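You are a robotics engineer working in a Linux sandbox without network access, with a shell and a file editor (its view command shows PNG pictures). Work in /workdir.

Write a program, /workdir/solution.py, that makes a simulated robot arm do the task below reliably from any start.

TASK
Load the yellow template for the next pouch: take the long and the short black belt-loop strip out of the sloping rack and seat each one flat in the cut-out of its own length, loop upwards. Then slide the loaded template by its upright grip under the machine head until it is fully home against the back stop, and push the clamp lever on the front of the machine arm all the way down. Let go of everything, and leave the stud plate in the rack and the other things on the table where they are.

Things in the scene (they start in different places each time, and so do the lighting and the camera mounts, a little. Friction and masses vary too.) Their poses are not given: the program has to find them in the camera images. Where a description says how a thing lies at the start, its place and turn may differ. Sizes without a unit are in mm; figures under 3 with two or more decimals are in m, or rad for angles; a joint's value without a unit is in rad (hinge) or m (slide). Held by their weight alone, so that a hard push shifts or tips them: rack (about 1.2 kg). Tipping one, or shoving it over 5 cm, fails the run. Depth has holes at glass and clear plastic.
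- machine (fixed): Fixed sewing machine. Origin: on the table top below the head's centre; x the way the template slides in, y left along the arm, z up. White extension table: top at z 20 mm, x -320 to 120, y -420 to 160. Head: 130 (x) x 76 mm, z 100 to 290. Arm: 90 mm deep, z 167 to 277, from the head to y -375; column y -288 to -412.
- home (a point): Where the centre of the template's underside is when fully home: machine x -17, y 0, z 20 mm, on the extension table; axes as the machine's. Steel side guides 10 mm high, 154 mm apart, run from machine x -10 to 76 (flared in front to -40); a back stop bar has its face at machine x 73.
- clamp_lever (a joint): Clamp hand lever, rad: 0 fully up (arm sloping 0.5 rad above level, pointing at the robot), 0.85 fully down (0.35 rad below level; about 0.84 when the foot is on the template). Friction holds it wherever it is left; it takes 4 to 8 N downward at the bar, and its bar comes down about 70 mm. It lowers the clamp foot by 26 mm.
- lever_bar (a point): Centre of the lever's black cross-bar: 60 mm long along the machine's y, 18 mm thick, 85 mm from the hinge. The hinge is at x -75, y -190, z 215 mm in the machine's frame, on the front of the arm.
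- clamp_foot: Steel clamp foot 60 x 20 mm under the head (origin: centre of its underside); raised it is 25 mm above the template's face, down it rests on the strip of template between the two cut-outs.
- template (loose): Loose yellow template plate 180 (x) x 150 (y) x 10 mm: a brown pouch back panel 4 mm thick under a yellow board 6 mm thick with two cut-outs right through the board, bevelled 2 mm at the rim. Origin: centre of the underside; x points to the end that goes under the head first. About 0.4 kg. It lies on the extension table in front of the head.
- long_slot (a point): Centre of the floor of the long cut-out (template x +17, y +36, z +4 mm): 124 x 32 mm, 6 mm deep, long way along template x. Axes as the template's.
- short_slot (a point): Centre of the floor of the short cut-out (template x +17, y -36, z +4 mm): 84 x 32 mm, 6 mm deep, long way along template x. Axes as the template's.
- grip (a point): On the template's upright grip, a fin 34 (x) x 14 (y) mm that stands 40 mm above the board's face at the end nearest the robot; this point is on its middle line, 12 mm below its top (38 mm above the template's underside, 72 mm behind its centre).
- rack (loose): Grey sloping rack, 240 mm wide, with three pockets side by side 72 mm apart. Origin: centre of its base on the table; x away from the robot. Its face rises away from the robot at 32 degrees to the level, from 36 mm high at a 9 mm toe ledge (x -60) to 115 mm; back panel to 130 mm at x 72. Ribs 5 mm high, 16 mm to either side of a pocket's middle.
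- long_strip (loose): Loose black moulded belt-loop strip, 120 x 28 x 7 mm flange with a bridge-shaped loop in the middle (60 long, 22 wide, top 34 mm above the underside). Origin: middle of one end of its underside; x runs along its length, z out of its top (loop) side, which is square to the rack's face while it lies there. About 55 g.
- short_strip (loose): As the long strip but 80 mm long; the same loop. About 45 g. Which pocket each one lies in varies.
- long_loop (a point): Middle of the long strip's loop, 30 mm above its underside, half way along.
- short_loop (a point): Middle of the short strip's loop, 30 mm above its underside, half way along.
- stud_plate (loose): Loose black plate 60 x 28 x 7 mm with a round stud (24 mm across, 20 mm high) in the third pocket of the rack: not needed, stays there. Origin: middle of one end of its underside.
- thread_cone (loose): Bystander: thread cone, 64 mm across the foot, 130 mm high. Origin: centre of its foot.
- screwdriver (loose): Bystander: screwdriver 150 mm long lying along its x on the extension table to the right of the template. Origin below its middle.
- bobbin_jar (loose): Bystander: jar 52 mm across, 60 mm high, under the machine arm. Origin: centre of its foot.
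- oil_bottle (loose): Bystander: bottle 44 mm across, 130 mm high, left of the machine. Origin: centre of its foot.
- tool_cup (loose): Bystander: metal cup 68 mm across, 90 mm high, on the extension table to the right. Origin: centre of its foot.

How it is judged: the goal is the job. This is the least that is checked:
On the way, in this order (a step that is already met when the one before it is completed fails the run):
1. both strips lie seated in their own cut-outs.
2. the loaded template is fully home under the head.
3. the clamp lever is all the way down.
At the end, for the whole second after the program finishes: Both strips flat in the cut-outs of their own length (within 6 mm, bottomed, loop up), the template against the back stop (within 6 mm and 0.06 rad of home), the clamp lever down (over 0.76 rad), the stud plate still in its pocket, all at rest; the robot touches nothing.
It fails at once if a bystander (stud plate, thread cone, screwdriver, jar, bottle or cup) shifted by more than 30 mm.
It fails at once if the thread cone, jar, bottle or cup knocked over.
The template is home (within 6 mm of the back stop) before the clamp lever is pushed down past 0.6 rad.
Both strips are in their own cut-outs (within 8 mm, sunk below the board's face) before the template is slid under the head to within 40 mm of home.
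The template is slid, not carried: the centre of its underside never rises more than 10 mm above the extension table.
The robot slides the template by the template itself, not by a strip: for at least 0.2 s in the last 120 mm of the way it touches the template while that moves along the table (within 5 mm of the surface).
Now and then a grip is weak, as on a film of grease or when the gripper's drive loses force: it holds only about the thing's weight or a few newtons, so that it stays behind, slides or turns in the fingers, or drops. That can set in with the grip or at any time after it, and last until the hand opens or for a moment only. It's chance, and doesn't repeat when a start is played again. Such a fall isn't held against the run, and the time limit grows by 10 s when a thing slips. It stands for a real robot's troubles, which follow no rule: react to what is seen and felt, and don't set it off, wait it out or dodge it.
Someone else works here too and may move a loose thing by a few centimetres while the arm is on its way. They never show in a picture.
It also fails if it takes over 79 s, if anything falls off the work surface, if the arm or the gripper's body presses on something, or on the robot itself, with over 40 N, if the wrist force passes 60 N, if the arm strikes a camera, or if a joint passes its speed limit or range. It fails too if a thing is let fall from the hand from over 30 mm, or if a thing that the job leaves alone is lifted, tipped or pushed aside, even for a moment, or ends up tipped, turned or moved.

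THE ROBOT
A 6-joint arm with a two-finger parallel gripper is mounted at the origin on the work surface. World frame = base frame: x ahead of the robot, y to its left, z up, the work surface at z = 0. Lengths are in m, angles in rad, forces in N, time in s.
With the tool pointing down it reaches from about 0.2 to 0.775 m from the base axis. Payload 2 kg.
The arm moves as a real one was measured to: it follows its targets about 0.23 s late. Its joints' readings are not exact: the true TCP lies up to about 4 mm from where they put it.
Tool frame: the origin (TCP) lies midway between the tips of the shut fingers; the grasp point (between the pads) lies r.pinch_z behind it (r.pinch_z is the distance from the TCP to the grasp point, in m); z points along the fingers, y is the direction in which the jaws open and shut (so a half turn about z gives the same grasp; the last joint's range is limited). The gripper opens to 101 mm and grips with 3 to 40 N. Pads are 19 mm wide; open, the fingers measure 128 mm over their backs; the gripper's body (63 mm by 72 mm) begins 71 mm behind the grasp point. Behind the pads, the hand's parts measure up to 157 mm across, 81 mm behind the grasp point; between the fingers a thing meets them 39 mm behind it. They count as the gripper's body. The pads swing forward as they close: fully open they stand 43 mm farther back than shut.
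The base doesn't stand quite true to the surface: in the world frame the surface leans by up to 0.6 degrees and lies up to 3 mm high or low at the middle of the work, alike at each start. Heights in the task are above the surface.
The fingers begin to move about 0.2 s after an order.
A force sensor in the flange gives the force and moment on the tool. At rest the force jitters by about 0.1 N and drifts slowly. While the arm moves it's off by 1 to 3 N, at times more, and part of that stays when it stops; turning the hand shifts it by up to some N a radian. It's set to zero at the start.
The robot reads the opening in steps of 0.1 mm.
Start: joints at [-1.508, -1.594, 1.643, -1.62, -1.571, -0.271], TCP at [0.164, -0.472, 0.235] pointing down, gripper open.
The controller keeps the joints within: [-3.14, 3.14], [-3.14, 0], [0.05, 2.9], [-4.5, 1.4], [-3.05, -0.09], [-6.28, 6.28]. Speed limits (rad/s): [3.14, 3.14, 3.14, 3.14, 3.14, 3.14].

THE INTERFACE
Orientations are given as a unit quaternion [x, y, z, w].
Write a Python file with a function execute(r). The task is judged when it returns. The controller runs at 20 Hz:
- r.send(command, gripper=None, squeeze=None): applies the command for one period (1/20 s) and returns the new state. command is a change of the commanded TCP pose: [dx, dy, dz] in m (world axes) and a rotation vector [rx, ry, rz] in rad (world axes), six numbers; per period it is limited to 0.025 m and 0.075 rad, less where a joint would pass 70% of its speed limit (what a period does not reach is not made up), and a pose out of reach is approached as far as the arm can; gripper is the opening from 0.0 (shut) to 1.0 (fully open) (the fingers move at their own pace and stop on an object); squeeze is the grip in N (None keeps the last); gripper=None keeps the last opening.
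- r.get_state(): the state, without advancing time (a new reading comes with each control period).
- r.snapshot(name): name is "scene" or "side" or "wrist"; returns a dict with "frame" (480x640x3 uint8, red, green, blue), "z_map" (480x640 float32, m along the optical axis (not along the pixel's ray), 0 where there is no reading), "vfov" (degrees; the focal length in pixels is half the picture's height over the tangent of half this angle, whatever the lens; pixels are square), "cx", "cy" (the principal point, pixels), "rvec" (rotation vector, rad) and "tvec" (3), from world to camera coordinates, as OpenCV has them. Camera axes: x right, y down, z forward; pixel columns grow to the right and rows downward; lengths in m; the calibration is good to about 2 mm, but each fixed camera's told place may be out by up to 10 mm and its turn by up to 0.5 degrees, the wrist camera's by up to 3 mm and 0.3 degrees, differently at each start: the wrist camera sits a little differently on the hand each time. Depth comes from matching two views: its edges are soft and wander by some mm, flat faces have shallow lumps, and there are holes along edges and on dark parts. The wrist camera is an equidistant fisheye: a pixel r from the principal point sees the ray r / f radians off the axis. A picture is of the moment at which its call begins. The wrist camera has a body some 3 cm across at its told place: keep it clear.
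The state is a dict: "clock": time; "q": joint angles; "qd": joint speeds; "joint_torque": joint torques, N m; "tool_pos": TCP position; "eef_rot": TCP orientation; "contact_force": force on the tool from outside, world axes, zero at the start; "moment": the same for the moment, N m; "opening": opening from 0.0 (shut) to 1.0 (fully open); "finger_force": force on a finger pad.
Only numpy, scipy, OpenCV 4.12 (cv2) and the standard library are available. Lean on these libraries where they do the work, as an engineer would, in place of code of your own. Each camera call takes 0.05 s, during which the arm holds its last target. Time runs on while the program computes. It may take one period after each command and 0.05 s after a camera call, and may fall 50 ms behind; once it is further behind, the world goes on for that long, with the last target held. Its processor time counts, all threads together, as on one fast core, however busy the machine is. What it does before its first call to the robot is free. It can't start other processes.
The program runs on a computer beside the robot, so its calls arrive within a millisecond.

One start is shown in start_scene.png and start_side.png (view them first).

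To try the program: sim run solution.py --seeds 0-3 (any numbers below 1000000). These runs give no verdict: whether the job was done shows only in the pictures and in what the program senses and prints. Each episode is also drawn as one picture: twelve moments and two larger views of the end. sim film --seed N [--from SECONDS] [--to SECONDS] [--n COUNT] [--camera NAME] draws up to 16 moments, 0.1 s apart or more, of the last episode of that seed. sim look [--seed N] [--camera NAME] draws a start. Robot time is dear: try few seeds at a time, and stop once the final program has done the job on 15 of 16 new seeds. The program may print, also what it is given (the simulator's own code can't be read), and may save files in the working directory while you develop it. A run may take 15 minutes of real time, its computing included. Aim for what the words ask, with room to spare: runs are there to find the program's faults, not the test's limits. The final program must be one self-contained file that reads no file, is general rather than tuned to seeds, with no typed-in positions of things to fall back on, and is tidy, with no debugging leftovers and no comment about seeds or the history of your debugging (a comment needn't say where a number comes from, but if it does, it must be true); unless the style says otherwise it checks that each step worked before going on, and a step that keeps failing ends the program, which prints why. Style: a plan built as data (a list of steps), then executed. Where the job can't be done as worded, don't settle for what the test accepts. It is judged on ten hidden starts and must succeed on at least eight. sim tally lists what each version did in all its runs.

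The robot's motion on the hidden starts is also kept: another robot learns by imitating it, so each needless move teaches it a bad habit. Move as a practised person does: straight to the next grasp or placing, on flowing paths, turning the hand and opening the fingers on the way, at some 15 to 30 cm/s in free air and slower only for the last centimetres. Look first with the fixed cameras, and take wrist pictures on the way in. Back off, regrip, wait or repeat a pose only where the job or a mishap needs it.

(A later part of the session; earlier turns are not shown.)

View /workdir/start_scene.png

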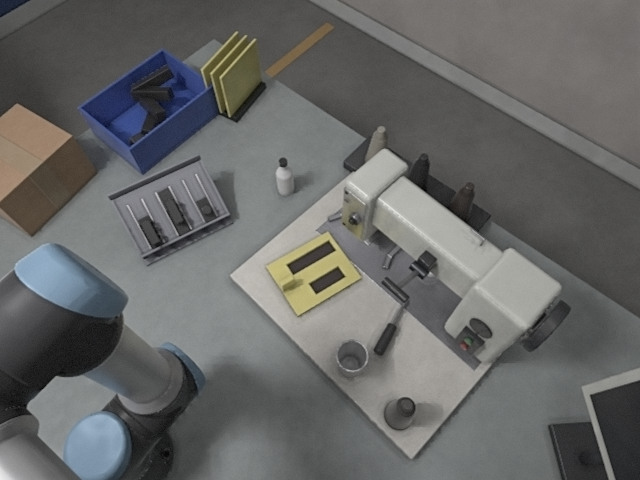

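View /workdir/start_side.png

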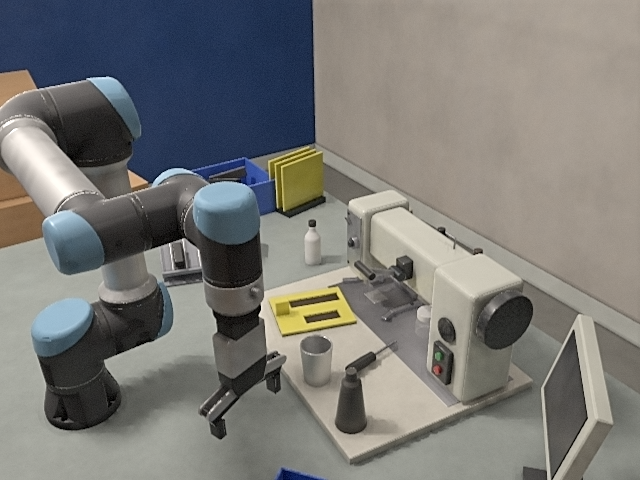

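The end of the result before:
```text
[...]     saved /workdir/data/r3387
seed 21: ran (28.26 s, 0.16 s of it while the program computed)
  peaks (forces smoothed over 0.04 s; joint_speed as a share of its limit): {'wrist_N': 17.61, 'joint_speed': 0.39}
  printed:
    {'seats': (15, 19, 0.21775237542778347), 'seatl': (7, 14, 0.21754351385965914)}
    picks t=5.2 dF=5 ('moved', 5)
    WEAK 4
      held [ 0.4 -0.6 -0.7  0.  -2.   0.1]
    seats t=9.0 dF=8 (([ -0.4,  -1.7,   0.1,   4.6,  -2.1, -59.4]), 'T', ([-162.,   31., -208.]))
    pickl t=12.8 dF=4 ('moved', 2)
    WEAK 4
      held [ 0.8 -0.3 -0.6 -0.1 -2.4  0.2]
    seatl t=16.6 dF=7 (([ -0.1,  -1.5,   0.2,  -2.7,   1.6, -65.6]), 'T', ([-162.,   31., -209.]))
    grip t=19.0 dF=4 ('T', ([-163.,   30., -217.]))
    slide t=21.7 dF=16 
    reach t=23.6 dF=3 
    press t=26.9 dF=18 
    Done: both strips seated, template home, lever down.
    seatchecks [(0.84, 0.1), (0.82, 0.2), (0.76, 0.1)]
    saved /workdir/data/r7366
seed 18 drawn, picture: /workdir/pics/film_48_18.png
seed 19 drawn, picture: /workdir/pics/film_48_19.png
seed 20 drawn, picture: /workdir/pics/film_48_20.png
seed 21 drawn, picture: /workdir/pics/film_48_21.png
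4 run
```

```bash
cd /workdir && cat solution.py | sed -n 1,520p
```

```bash
cd /workdir && cat solution.py | sed -n 520,900p
```

```bash
cd /workdir && cat solution.py | sed -n 900,1300p
```

```text
"""Load two belt-loop strips into the template, slide it under the sewing head and close the clamp.

The scene camera gives rough poses; wrist pictures taken on the way in refine them by fitting models
of the parts. PLAN, at the end, lists the steps. Each step checks its result, and a failed check sends
the plan back to the step that can mend it. Lengths are in m, angles in rad, forces in N.
"""
import collections
import dataclasses
import functools
import itertools

import cv2
import numpy as np
from scipy import ndimage
from scipy.interpolate import BPoly
from scipy.optimize import least_squares
from scipy.spatial import cKDTree
from scipy.spatial.transform import Rotation

cv2.setNumThreads(1)


@dataclasses.dataclass(frozen=True)
class Strip:
    """A kind of strip. Its frame is at the middle of its underside, x along it, z out of the loop."""
    name: str
    half: tuple  # half length and half width of the flange
    slot: tuple  # centre of its cut-out in the template's frame


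SHORT = Strip("short strip", (0.040, 0.014), (0.017, -0.036))
LONG = Strip("long strip", (0.060, 0.014), (0.017, 0.036))
STRIPS = (SHORT, LONG)
FLANGE_TOP, LOOP_TOP, LOOP_WALL, LOOP_HALF = 0.007, 0.034, 0.007, (0.030, 0.011)
SIDE_ROLL = np.pi / 2 + np.arctan2(0.003, LOOP_TOP - FLANGE_TOP)  # a strip that lies on its side

# The rack.
RACK_SLOPE, RACK_TOE, POCKET_PITCH = np.radians(32), 0.036, 0.072

# The template, in its own frame.
BOARD_HALF, BOARD_TOP = (0.090, 0.075), 0.010
SLOT_FLOOR, SLOT_PLAY, BEVEL = 0.004, 0.002, 0.002
FIN, FIN_WIDTH = (-0.072, 0.0, 0.038), 0.014

# The machine, in its own frame.
TABLE_TOP, TABLE_FRONT, TABLE_LEFT = 0.020, -0.320, 0.160
HOME_X, GUIDE_MOUTH = -0.017, -0.040
HINGE, LEVER_LENGTH, BAR_RADIUS = (-0.075, -0.190, 0.215), 0.085, 0.009
LEVER_RISE, LEVER_DOWN = 0.5, 0.84

# The hand. It leans back towards the robot to keep its body clear of the sewing head.
FULL_OPENING, OPEN_SPAN, OPEN_SETBACK, FINGER_HALF_DEPTH = 0.101, 0.128, 0.043, 0.0068
STRIP_LEAN, FIN_LEAN = 0.2, 0.5
STRIP_SQUEEZE, FIN_SQUEEZE = 12.0, 22.0
LIGHT_SQUEEZE = 8.0  # lets the pads slip before the stiff back stop loads the wrist
FINGER_PLAY = 0.022  # how much wider than a part the fingers open

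# Motion.
PERIOD, SMOOTHING, LAG = 0.05, 4, 0.25
TRAVEL, SLIDE, CAREFUL, TOUCH, CREEP = 0.28, 0.15, 0.08, 0.03, 0.01
ACCELERATION, BRAKING = 0.8, 0.45
MAX_STEP, MAX_JOINT_STEP = 0.016, 0.08  # per period; small enough for the controller to take in full
LINKS = ((0.1625, 0, -np.pi / 2), (0, 0.425, 0), (0, 0.3922, 0),  # Denavit-Hartenberg d, a, alpha
         (0.1333, 0, -np.pi / 2), (0.0997, 0, np.pi / 2), (0, 0, 0))
TURN_RADIUS = 0.25  # a turn counts as a move of its angle times this
LOOK_INTERVAL, LOOK_RANGE = 0.4, 0.2
TRIES = 4


# ---------------------------------------------------------------- geometry

def pose(x=0.0, y=0.0, z=0.0, yaw=0.0, lean=0.0, roll=0.0):
    """A 4x4 frame. A positive lean tips its z axis backwards and its x axis up."""
    frame = np.eye(4)
    frame[:3, :3] = Rotation.from_euler("ZYX", [yaw, -lean, roll]).as_matrix()
    frame[:3, 3] = x, y, z
    return frame


def coords(frame):
    """The six arguments of pose() that give this frame."""
    yaw, pitch, roll = Rotation.from_matrix(frame[:3, :3]).as_euler("ZYX")
    return np.r_[frame[:3, 3], yaw, -pitch, roll]


def offset(frame, other):
    """The coordinates of `other` as seen from `frame`."""
    return coords(np.linalg.inv(frame) @ other)


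def distance(frame, other):
    return np.linalg.norm(frame[:3, 3] - other[:3, 3])


def to_world(frame, points):
    return points @ frame[:3, :3].T + frame[:3, 3]


def to_local(frame, points):
    return (points - frame[:3, 3]) @ frame[:3, :3]


def grid(xs, ys, z):
    x, y = np.meshgrid(xs, ys, indexing="ij")
    return np.dstack([x, y, np.full_like(x, z)])


def plane_frame(points, frame, bands):
    """Shift and tilt `frame` so that its xy plane fits the points near it."""
    local = to_local(frame, points)
    design = np.c_[local[:, :2], np.ones(len(local))]
    plane = np.zeros(3)
    for band in bands:
        near = np.abs(design @ plane - local[:, 2]) < band
        if near.sum() < 100:
            return None
        plane = np.linalg.lstsq(design[near], local[near, 2], rcond=None)[0]
    return frame @ pose(z=plane[2], lean=np.arctan(plane[0]), roll=np.arctan(plane[1]))


def blobs(mask, min_area):
    """The connected parts of a mask, largest first."""
    _, labels, stats, _ = cv2.connectedComponentsWithStats(mask.astype(np.uint8))
    areas = stats[1:, cv2.CC_STAT_AREA]
    return [labels == i + 1 for i in np.argsort(-areas) if areas[i] >= min_area]


def despeckle(mask, size=3):
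    return cv2.morphologyEx(mask.astype(np.uint8), cv2.MORPH_OPEN, np.ones((size, size), np.uint8)) > 0


# ---------------------------------------------------------------- cameras

class View:
    """One colour and depth picture, placed in the world."""

    def __init__(self, shot, fisheye):
        self.rgb = shot["frame"]
        self.fisheye = fisheye
        self.focal = self.rgb.shape[0] / 2 / np.tan(np.radians(shot["vfov"]) / 2)
        self.centre = np.array([shot["cx"], shot["cy"]])
        depth = shot["z_map"]
        depth = np.where(depth > 0, depth, cv2.medianBlur(depth, 3))
        self.depth = np.where(depth > 0, depth, np.float32(np.nan))
        self.frame = np.eye(4)
        self.frame[:3, :3] = cv2.Rodrigues(np.asarray(shot["rvec"], float))[0].T
        self.frame[:3, 3] = -self.frame[:3, :3] @ shot["tvec"]

    @property
    def eye(self):
        return self.frame[:3, 3]

    @functools.cached_property
    def brightness(self):
        grey = cv2.cvtColor(self.rgb, cv2.COLOR_RGB2GRAY).astype(np.float32)
        return cv2.GaussianBlur(grey, (0, 0), 0.8)

    @functools.cached_property
    def yellowness(self):
        red, green, blue = cv2.split(cv2.GaussianBlur(self.rgb, (0, 0), 0.8).astype(np.float32))
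        return np.minimum(red, green) - blue

    def read(self, image, points):
        """The image's values where a 2-D array of world points appears; NaN outside it."""
        local = to_local(self.frame, points)
        if self.fisheye:
            radius = np.hypot(local[..., 0], local[..., 1]) + 1e-9
            scale = np.arctan2(radius, local[..., 2]) / radius
        else:
            scale = 1 / local[..., 2]
        pixels = local[..., :2] * (self.focal * scale)[..., None] + self.centre
        return cv2.remap(image, pixels.astype(np.float32), None, cv2.INTER_LINEAR, borderValue=np.nan)

    def surface(self, points):
        """The surface points seen in the direction of the given ones; NaN where there is no depth."""
        ratio = self.read(self.depth, points) / to_local(self.frame, points)[..., 2]
        return self.eye + (points - self.eye) * ratio[..., None]

    def overshoot(self, points):
        """How far beyond the given points the seen surface lies: negative where they are hidden."""
        return self.read(self.depth, points) - to_local(self.frame, points)[..., 2]

    def cloud(self, step=1):
        """World points for every step-th pixel; NaN where there is no depth."""
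        rays = pixel_rays(self.depth.shape, step, self.focal, *self.centre, self.fisheye)
        return to_world(self.frame, rays * self.depth[::step, ::step, None])


@functools.lru_cache
def pixel_rays(shape, step, focal, cx, cy, fisheye):
    u, v = np.meshgrid((np.arange(0, shape[1], step) - cx) / focal, (np.arange(0, shape[0], step) - cy) / focal)
    radius = np.hypot(u, v) + 1e-9
    stretch = np.tan(radius) / radius if fisheye else 1.0
    return np.dstack([u * stretch, v * stretch, np.ones_like(u)])


# ---------------------------------------------------------------- model fitting

def edge(start, end, outward):
    """Samples along a model edge: rows of (point, outward direction, direction along it)."""
    start, end = np.asarray(start, float), np.asarray(end, float)
    length = np.linalg.norm(end - start)
    count = max(int(length / 0.006), 5)
    points = np.linspace(start, end, count)
    return np.stack(np.broadcast_arrays(points, outward, (end - start) / length), axis=1)


def outline(centre, half, eye, top, bottom, hole=False):
    """A block's or a hole's silhouette: a side that faces the eye ends at `bottom`, others at `top`."""
    edges = []
    for side in np.array([[1.0, 0, 0], [-1, 0, 0], [0, 1, 0], [0, -1, 0]]):
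        middle = np.r_[centre + side[:2] * half, 0]
        span = np.r_[np.abs(side[1::-1]) * (np.asarray(half) - 0.004), 0]
        outward = -side if hole else side
        middle[2] = bottom if (eye - middle) @ outward > 0 else top
        edges.append(edge(middle - span, middle + span, outward))
    return np.concatenate(edges)


def edge_gaps(view, frame, edges, signal, contrast, reach):
    """Find where `signal` drops across each edge sample. Returns (points, normals, gaps)."""
    point, outward, along = edges.transpose(1, 0, 2)
    steps = np.arange(-reach - 0.002, reach + 0.00201, 0.0005)
    profile = signal(to_world(frame, point[:, None] + steps[:, None] * outward[:, None]))
    drop = np.nan_to_num(profile[:, :-4] - profile[:, 4:])
    peak = drop[:, 2:-2].argmax(axis=1) + 2
    before, best, after = (drop[np.arange(len(peak)), peak + i] for i in (-2, 0, 2))
    shift = steps[peak + 2] + 0.0005 * (before - after) / np.minimum(before - 2 * best + after, -1e-9)
    found = point + np.clip(shift, -reach, reach)[:, None] * outward
    flanks = to_world(frame, found[:, None] + np.array([[-0.002], [0.002]]) * outward[:, None])
    hidden = (view.overshoot(flanks) < -0.015).any(axis=1)
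    good = (best > contrast) & (best >= before) & (best >= after) & ~hidden
    normal = np.cross(found - to_local(frame, view.eye), along)
    normal /= np.linalg.norm(normal, axis=1, keepdims=True)
    return point[good], normal[good], ((found - point) * normal).sum(axis=1)[good]


def face_gaps(view, frame, samples, reach, normal=(0.0, 0.0, 1.0)):
    """Measure how far the seen surface stands off a model face. Returns (points, normals, gaps)."""
    seen = to_local(frame, view.surface(to_world(frame, samples))).reshape(-1, 3)
    normal = np.broadcast_to(normal, seen.shape)
    gap = ((seen - samples.reshape(-1, 3)) * normal).sum(axis=1)
    good = np.abs(gap) < reach
    return (seen - gap[:, None] * normal)[good], normal[good], gap[good]


def fit(frame, measure, freedom, reaches):
    """Move `frame` to close the gaps that measure(frame, reach) finds, with ever shorter reach.

    `freedom` is the expected error along and about each of the frame's axes.
    Returns the frame and the number of samples that agree with it.
    """
    for reach in reaches:
        point, normal, gap = (np.concatenate(part) for part in zip(*measure(frame, reach)))
        noise = max(reach / 4, 0.0006)
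        design = np.vstack([np.c_[normal, np.cross(point, normal)] * freedom / noise, np.eye(6)])
        wanted = np.r_[gap / noise, np.zeros(6)]
        result = least_squares(lambda x: design @ x - wanted, np.zeros(6), lambda x: design.copy(),
                               loss="cauchy", ftol=1e-3, max_nfev=12)
        step = result.x * freedom
        move = pose(*step[:3])
        move[:3, :3] = cv2.Rodrigues(step[3:])[0]
        frame = frame @ move
    return frame, int((np.abs(result.fun[:-6]) * noise < 0.0015).sum())


def search(frame, evidence, pattern, size, span, yaws, cell):
    """Slide and turn a flat pattern over the frame's xy plane. Returns the best frame and its score.

    evidence(points) and pattern(x, y) are +1 on the thing, -1 off it and 0 where they cannot tell.
    """
    radius = int(size / cell)
    xs, ys = (np.arange(-int(s / cell) - radius, int(s / cell) + radius + 1) * cell for s in span)
    picture = evidence(grid(xs, ys, 0.0)).astype(np.float32)
    ticks = np.arange(-radius, radius + 1) * cell
    x, y = np.meshgrid(ticks, ticks, indexing="ij")
    best = -np.inf, frame
    for yaw in yaws:
        cos, sin = np.cos(yaw), np.sin(yaw)
        kernel = pattern(cos * x + sin * y, cos * y - sin * x).astype(np.float32)
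        scores = cv2.matchTemplate(picture, kernel / np.abs(kernel).sum(), cv2.TM_CCORR)
        _, score, _, (column, row) = cv2.minMaxLoc(scores)
        if score > best[0]:
            best = score, frame @ pose(xs[row + radius], ys[column + radius], yaw=yaw)
    return best[1], best[0]


def inside(x, y, half, margin=0.0):
    return (np.abs(x) < half[0] + margin) & (np.abs(y) < half[1] + margin)


# ---------------------------------------------------------------- finding things

def wrist_camera_error(view, hand):
    """The shift, in the hand's frame, that makes the camera see the open fingers where they are."""
    ys, zs = np.arange(-0.075, 0.075, 0.00025), np.arange(0.03, 0.062, 0.00025)
    plane = np.roll(grid(ys, zs, -FINGER_HALF_DEPTH), 1, axis=2)
    picture = view.read(view.brightness, to_world(hand, plane))
    slope = np.gradient(picture[:, zs > 0.052].mean(axis=1))
    right = ys[np.where(ys < -0.056, slope, 0).argmin()]
    left = ys[np.where(ys > 0.056, slope, 0).argmax()]
    fingers = (np.abs(ys - right - 0.006) < 0.003) | (np.abs(ys - left + 0.006) < 0.003)
    tips = zs[np.gradient(picture[fingers].mean(axis=0)).argmin()]
    eye = to_local(hand, view.eye)
    seen = np.array([-FINGER_HALF_DEPTH, (left + right) / 2, tips])
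    error = np.array([-FINGER_HALF_DEPTH, 0, OPEN_SETBACK]) - eye - (seen - eye) * OPEN_SPAN / (left - right)
    return error if np.abs(error).max() < 0.006 else np.zeros(3)


def level(view):
    """Correct a fixed camera's pose so that it sees the work surface at z = 0."""
    points = view.cloud(4).reshape(-1, 3)
    points = points[(np.abs(points[:, 2]) < 0.025) & (np.hypot(points[:, 0], points[:, 1]) < 0.8)]
    surface = plane_frame(points, pose(z=np.median(points[:, 2])), (0.008, 0.005, 0.003))
    view.frame = np.linalg.inv(surface) @ view.frame


def spot_plate(view, mask, height):
    """The largest level patch of the mask: its points and its rectangle's frame, x roughly ahead."""
    cloud = view.cloud()
    patches = blobs(despeckle(mask & (np.abs(cloud[..., 2] - height) < 0.01), 5), 500)
    if not patches:
        return None, None
    points = cloud[patches[0]]
    (x, y), _, angle = cv2.minAreaRect(points[:, :2].astype(np.float32))
    return points, pose(x, y, yaw=(np.radians(angle) + np.pi / 4) % (np.pi / 2) - np.pi / 4)


def spot_machine(view):
    """The machine's rough pose, from the front part of its extension table, which stands free."""
    points, frame = spot_plate(view, True, TABLE_TOP + 0.002)
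    if frame is not None:
        front = to_local(frame, points)[:, 0].min()
        points, frame = spot_plate(view, to_local(frame, view.cloud())[..., 0] < front + 0.3, TABLE_TOP + 0.002)
    if frame is None:
        return None
    local = to_local(frame, points)
    return frame @ pose(np.percentile(local[:, 0], 0.2) - TABLE_FRONT, np.percentile(local[:, 1], 99.8) - TABLE_LEFT)


def find_machine(view, guess):
    """Fit the front and left edges of the extension table; None unless both are well seen."""
    counts = []

    def measure(frame, reach):
        def raised(points):
            return np.tanh((to_local(frame, view.surface(points))[..., 2] - TABLE_TOP / 2) / 0.004)

        eye = to_local(frame, view.eye)
        front_z = TABLE_TOP / 2 if eye[0] < TABLE_FRONT else TABLE_TOP
        left_z = TABLE_TOP / 2 if eye[1] > TABLE_LEFT else TABLE_TOP
        edges = (edge((TABLE_FRONT, -0.3, front_z), (TABLE_FRONT, TABLE_LEFT - 0.01, front_z), (-1, 0, 0)),
                 edge((TABLE_FRONT + 0.01, TABLE_LEFT, left_z), (0, TABLE_LEFT, left_z), (0, 1, 0)))
        gaps = [edge_gaps(view, frame, e, raised, 0.3, reach) for e in edges]
        counts[:] = [len(gap[2]) for gap in gaps]
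        top = grid(np.linspace(TABLE_FRONT + 0.015, -0.06, 9), np.linspace(-0.2, TABLE_LEFT - 0.015, 12), TABLE_TOP)
        return gaps + [face_gaps(view, frame, top, min(reach, 0.008))]

    frame, support = fit(guess, measure, [0.02, 0.02, 0.01, 0.01, 0.01, 0.02], (0.035, 0.012, 0.004))
    return frame if min(counts) >= 25 and support >= 50 else None


def find_template(view, guess, loaded=()):
    """Search for the yellow board round a guess and fit it; None if it is not well seen."""
    def evidence(points):
        points = to_world(guess, points + [0, 0, BOARD_TOP])
        overshoot = view.overshoot(points)
        yellow = view.read(view.yellowness, points) > 0.16 * view.read(view.brightness, points)
        return np.where(yellow, 1, -1) * (overshoot > -0.025)

    def pattern(x, y):
        board = inside(x, y, BOARD_HALF)
        for strip in STRIPS:
            board &= ~inside(x - strip.slot[0], y - strip.slot[1], strip.half, SLOT_PLAY)
        return 2.0 * board - inside(x, y, BOARD_HALF, 0.012)

    def measure(frame, reach):
        eye = to_local(frame, view.eye)
        edges = [outline((0, 0), BOARD_HALF, eye, BOARD_TOP, SLOT_FLOOR)]
        edges += [outline(strip.slot, np.add(strip.half, SLOT_PLAY), eye, BOARD_TOP - BEVEL, SLOT_FLOOR, hole=True)
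                  for strip in STRIPS if strip not in loaded]
        face = grid(np.linspace(-0.08, 0.08, 17), [-0.064, 0.0, 0.064], BOARD_TOP)
        return [edge_gaps(view, frame, np.concatenate(edges), functools.partial(view.read, view.yellowness), 5, reach),
                face_gaps(view, frame, face, 1.5 * reach)]

    frame, score = search(guess, evidence, pattern, 0.135, (0.07, 0.07), np.linspace(-0.36, 0.36, 13), 0.004)
    if score < 0.3:
        return None
    frame, support = fit(frame, measure, [0.02, 0.02, 0.01, 0.005, 0.005, 0.1], (0.01, 0.004, 0.002))
    return frame if support >= 60 else None


def find_rack_face(view, near=None):
    """The frame of the rack's sloping face: origin at the middle of its toe, x up the slope."""
    cloud = view.cloud(2).astype(np.float32)
    known = np.isfinite(cloud[..., 2])
    blur = 2.0 if view.fisheye else 1.0
    weight = cv2.GaussianBlur(known.astype(np.float32), (0, 0), blur)
    smooth = cv2.GaussianBlur(np.nan_to_num(cloud), (0, 0), blur) / np.maximum(weight, 1e-3)[..., None]
    normal = np.cross(np.gradient(smooth, axis=0), np.gradient(smooth, axis=1))
    normal /= np.linalg.norm(normal, axis=2, keepdims=True) + 1e-12
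    slope = np.arccos(np.clip(normal[..., 2], -1, 1))
    region = known if near is None else np.linalg.norm(cloud[..., :2] - near[:2, 3], axis=2) < 0.24
    red, _, blue = cv2.split(view.rgb[::2, ::2].astype(np.float32))
    grey = region & (red > 0.65 * blue) & (cloud[..., 2] > 0.03) & (cloud[..., 2] < 0.125)  # not the blue bin
    patches = blobs(despeckle(grey & (np.abs(slope - RACK_SLOPE) < 0.2)), 150)
    floor = cloud[region & (np.abs(cloud[..., 2]) < 0.014) & (slope < 0.2)][::3]
    if not patches or len(floor) < 100:
        return None
    floor = plane_frame(floor, pose(z=np.median(floor[:, 2])), (0.005, 0.003))
    points, normal = cloud[patches[0]], np.median(normal[patches[0]], axis=0)
    face = pose(*np.median(points, axis=0), np.arctan2(-normal[1], -normal[0]), RACK_SLOPE)
    face = face @ pose(z=np.median(to_local(face, points)[:, 2]))
    face = plane_frame(cloud[grey & (np.linalg.norm(cloud - face[:3, 3], axis=2) < 0.13)], face, (0.005, 0.003, 0.003))
    if face is None or floor is None:
        return None
    across = np.cross(face[:3, 2], floor[:3, 2])
    across /= np.linalg.norm(across)
    face[:3, :2] = np.c_[np.cross(across, face[:3, 2]), across]
    local = to_local(face, cloud)
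    on_face = blobs(despeckle(grey & (np.abs(local[..., 2] - 0.002) < 0.007)), 150)
    if not on_face:
        return None
    face = face @ pose(y=np.percentile(local[on_face[0]][:, 1], [1, 99]).mean())
    return face @ pose(x=(RACK_TOE - offset(floor, face)[2]) / np.sin(RACK_SLOPE))


def sort_pockets(view, face):
    """Each strip's rough pose: the stud is the least bulky, and the long loop sits highest."""
    xs, ys = np.arange(0.005, 0.11, 0.003), np.arange(-36, 37) * POCKET_PITCH / 24
    heights = to_local(face, view.surface(to_world(face, grid(xs, ys, LOOP_TOP))))[..., 2]
    bulk = ndimage.uniform_filter1d(np.nan_to_num(heights - 0.012).clip(0, 0.025), 5, axis=1) + 1e-9
    columns = max(([i, i + 24, i + 48] for i in range(25)), key=lambda trio: bulk[:, trio].sum())
    loops = sorted(columns, key=lambda i: bulk[:, i].sum())[1:]
    loops.sort(key=lambda i: np.average(xs, weights=bulk[:, i]))
    return {strip: face @ pose(strip.half[0], ys[i]) for strip, i in zip((SHORT, LONG), loops)}


def find_loop(view, ground, span, yaws):
    """Search for the loop of an upright strip on the frame's xy plane. Returns its frame and score."""
    def evidence(points):
        height = to_local(ground, view.surface(to_world(ground, points + [0, 0, LOOP_TOP])))[..., 2] - LOOP_TOP
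        return 1.0 * (np.abs(height) < 0.006) - 1.0 * (height < -0.008)

    def pattern(x, y):
        return 2.0 * inside(x, y, LOOP_HALF) - inside(x, y, LOOP_HALF, 0.007)

    return search(ground, evidence, pattern, 0.042, span, yaws, 0.0015)


@functools.lru_cache
def strip_model(strip):
    """A strip as four blocks: their corners, face samples (point, normal), edge samples (point, two normals)."""
    def ticks(side, low, high):
        if side:
            return [high if side > 0 else low]
        return np.linspace(low + 0.004, high - 0.004, max(int((high - low) / 0.004) - 1, 1))

    blocks = np.array([[(-strip.half[0], -strip.half[1], 0), (*strip.half, FLANGE_TOP)],
                       [(-LOOP_HALF[0], -LOOP_HALF[1], LOOP_TOP - LOOP_WALL), (*LOOP_HALF, LOOP_TOP)],
                       [(-LOOP_HALF[0], -LOOP_HALF[1], FLANGE_TOP), (LOOP_WALL - LOOP_HALF[0], LOOP_HALF[1], LOOP_TOP)],
                       [(LOOP_HALF[0] - LOOP_WALL, -LOOP_HALF[1], FLANGE_TOP), (*LOOP_HALF, LOOP_TOP)]])
    faces, edges = [], []
    for low, high in blocks:
        for sides in itertools.product((-1, 0, 1), repeat=3):
            normals = [side * axis for side, axis in zip(sides, np.eye(3)) if side]
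            if len(normals) in (1, 2):
                points = itertools.product(*map(ticks, sides, low, high))
                (faces if len(normals) == 1 else edges).extend([point, *normals] for point in points)
    return blocks, np.array(faces), np.array(edges)


def depth_of_blocks(blocks, eye, points):
    """Like View.overshoot, for a model: how far beyond each point its line of sight meets a block."""
    ranges = np.linalg.norm(points - eye, axis=1)
    crossings = (blocks[:, :, None] - eye) / ((points - eye) / ranges[:, None] + 1e-12)
    enter, leave = crossings.min(axis=1).max(axis=2), crossings.max(axis=1).min(axis=2)
    return np.where(enter < leave, enter, np.inf).min(axis=0) - ranges


def strip_in_sight(strip, eye, step=0.015):
    """The face samples that an eye in the strip's frame sees, and the edge samples with a depth step behind."""
    blocks, faces, edges = strip_model(strip)
    sight = faces[:, 0] - eye
    facing = -(sight * faces[:, 1]).sum(axis=1) > 0.4 * np.linalg.norm(sight, axis=1)
    faces = faces[facing]
    faces = faces[depth_of_blocks(blocks, eye, faces[:, 0]) > -0.001]
    edges = edges[np.einsum("nk,njk->nj", edges[:, 0] - eye, edges[:, 1:]).prod(axis=1) < 0]
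    point, along = edges[:, 0], np.cross(edges[:, 1], edges[:, 2])
    outward = np.cross(point - eye, along)
    outward /= np.linalg.norm(outward, axis=1, keepdims=True)
    outward *= np.sign((outward * (edges[:, 1] + edges[:, 2])).sum(axis=1, keepdims=True))
    clear = depth_of_blocks(blocks, eye, point + 0.001 * outward) > step
    return faces, np.stack([point, outward, along], axis=1)[clear]


def fit_strip(view, strip, guess, freedom, reaches=(0.006, 0.003, 0.002)):
    """Fit a strip's faces and outline. Returns its frame and its strip_match."""
    def nearness(points):
        return -np.nan_to_num(view.overshoot(points), nan=0.015).clip(0, 0.03)

    def darkness(points):
        return -view.read(view.brightness, points)

    def measure(frame, reach):
        faces, edges = strip_in_sight(strip, to_local(frame, view.eye))
        return [face_gaps(view, frame, faces[:, None, 0], 1.5 * reach, faces[:, 1]),
                edge_gaps(view, frame, edges, nearness, 0.004, reach),
                edge_gaps(view, frame, edges, darkness, 25, reach)]

    frame, _ = fit(guess, measure, freedom, reaches)
    return frame, strip_match(view, strip, frame[None])[0]


def place_all(frames, points):
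    """to_world for a stack of frames."""
    return points @ frames[:, :3, :3].transpose(0, 2, 1) + frames[:, None, :3, 3]


def strip_match(view, strip, frames):
```

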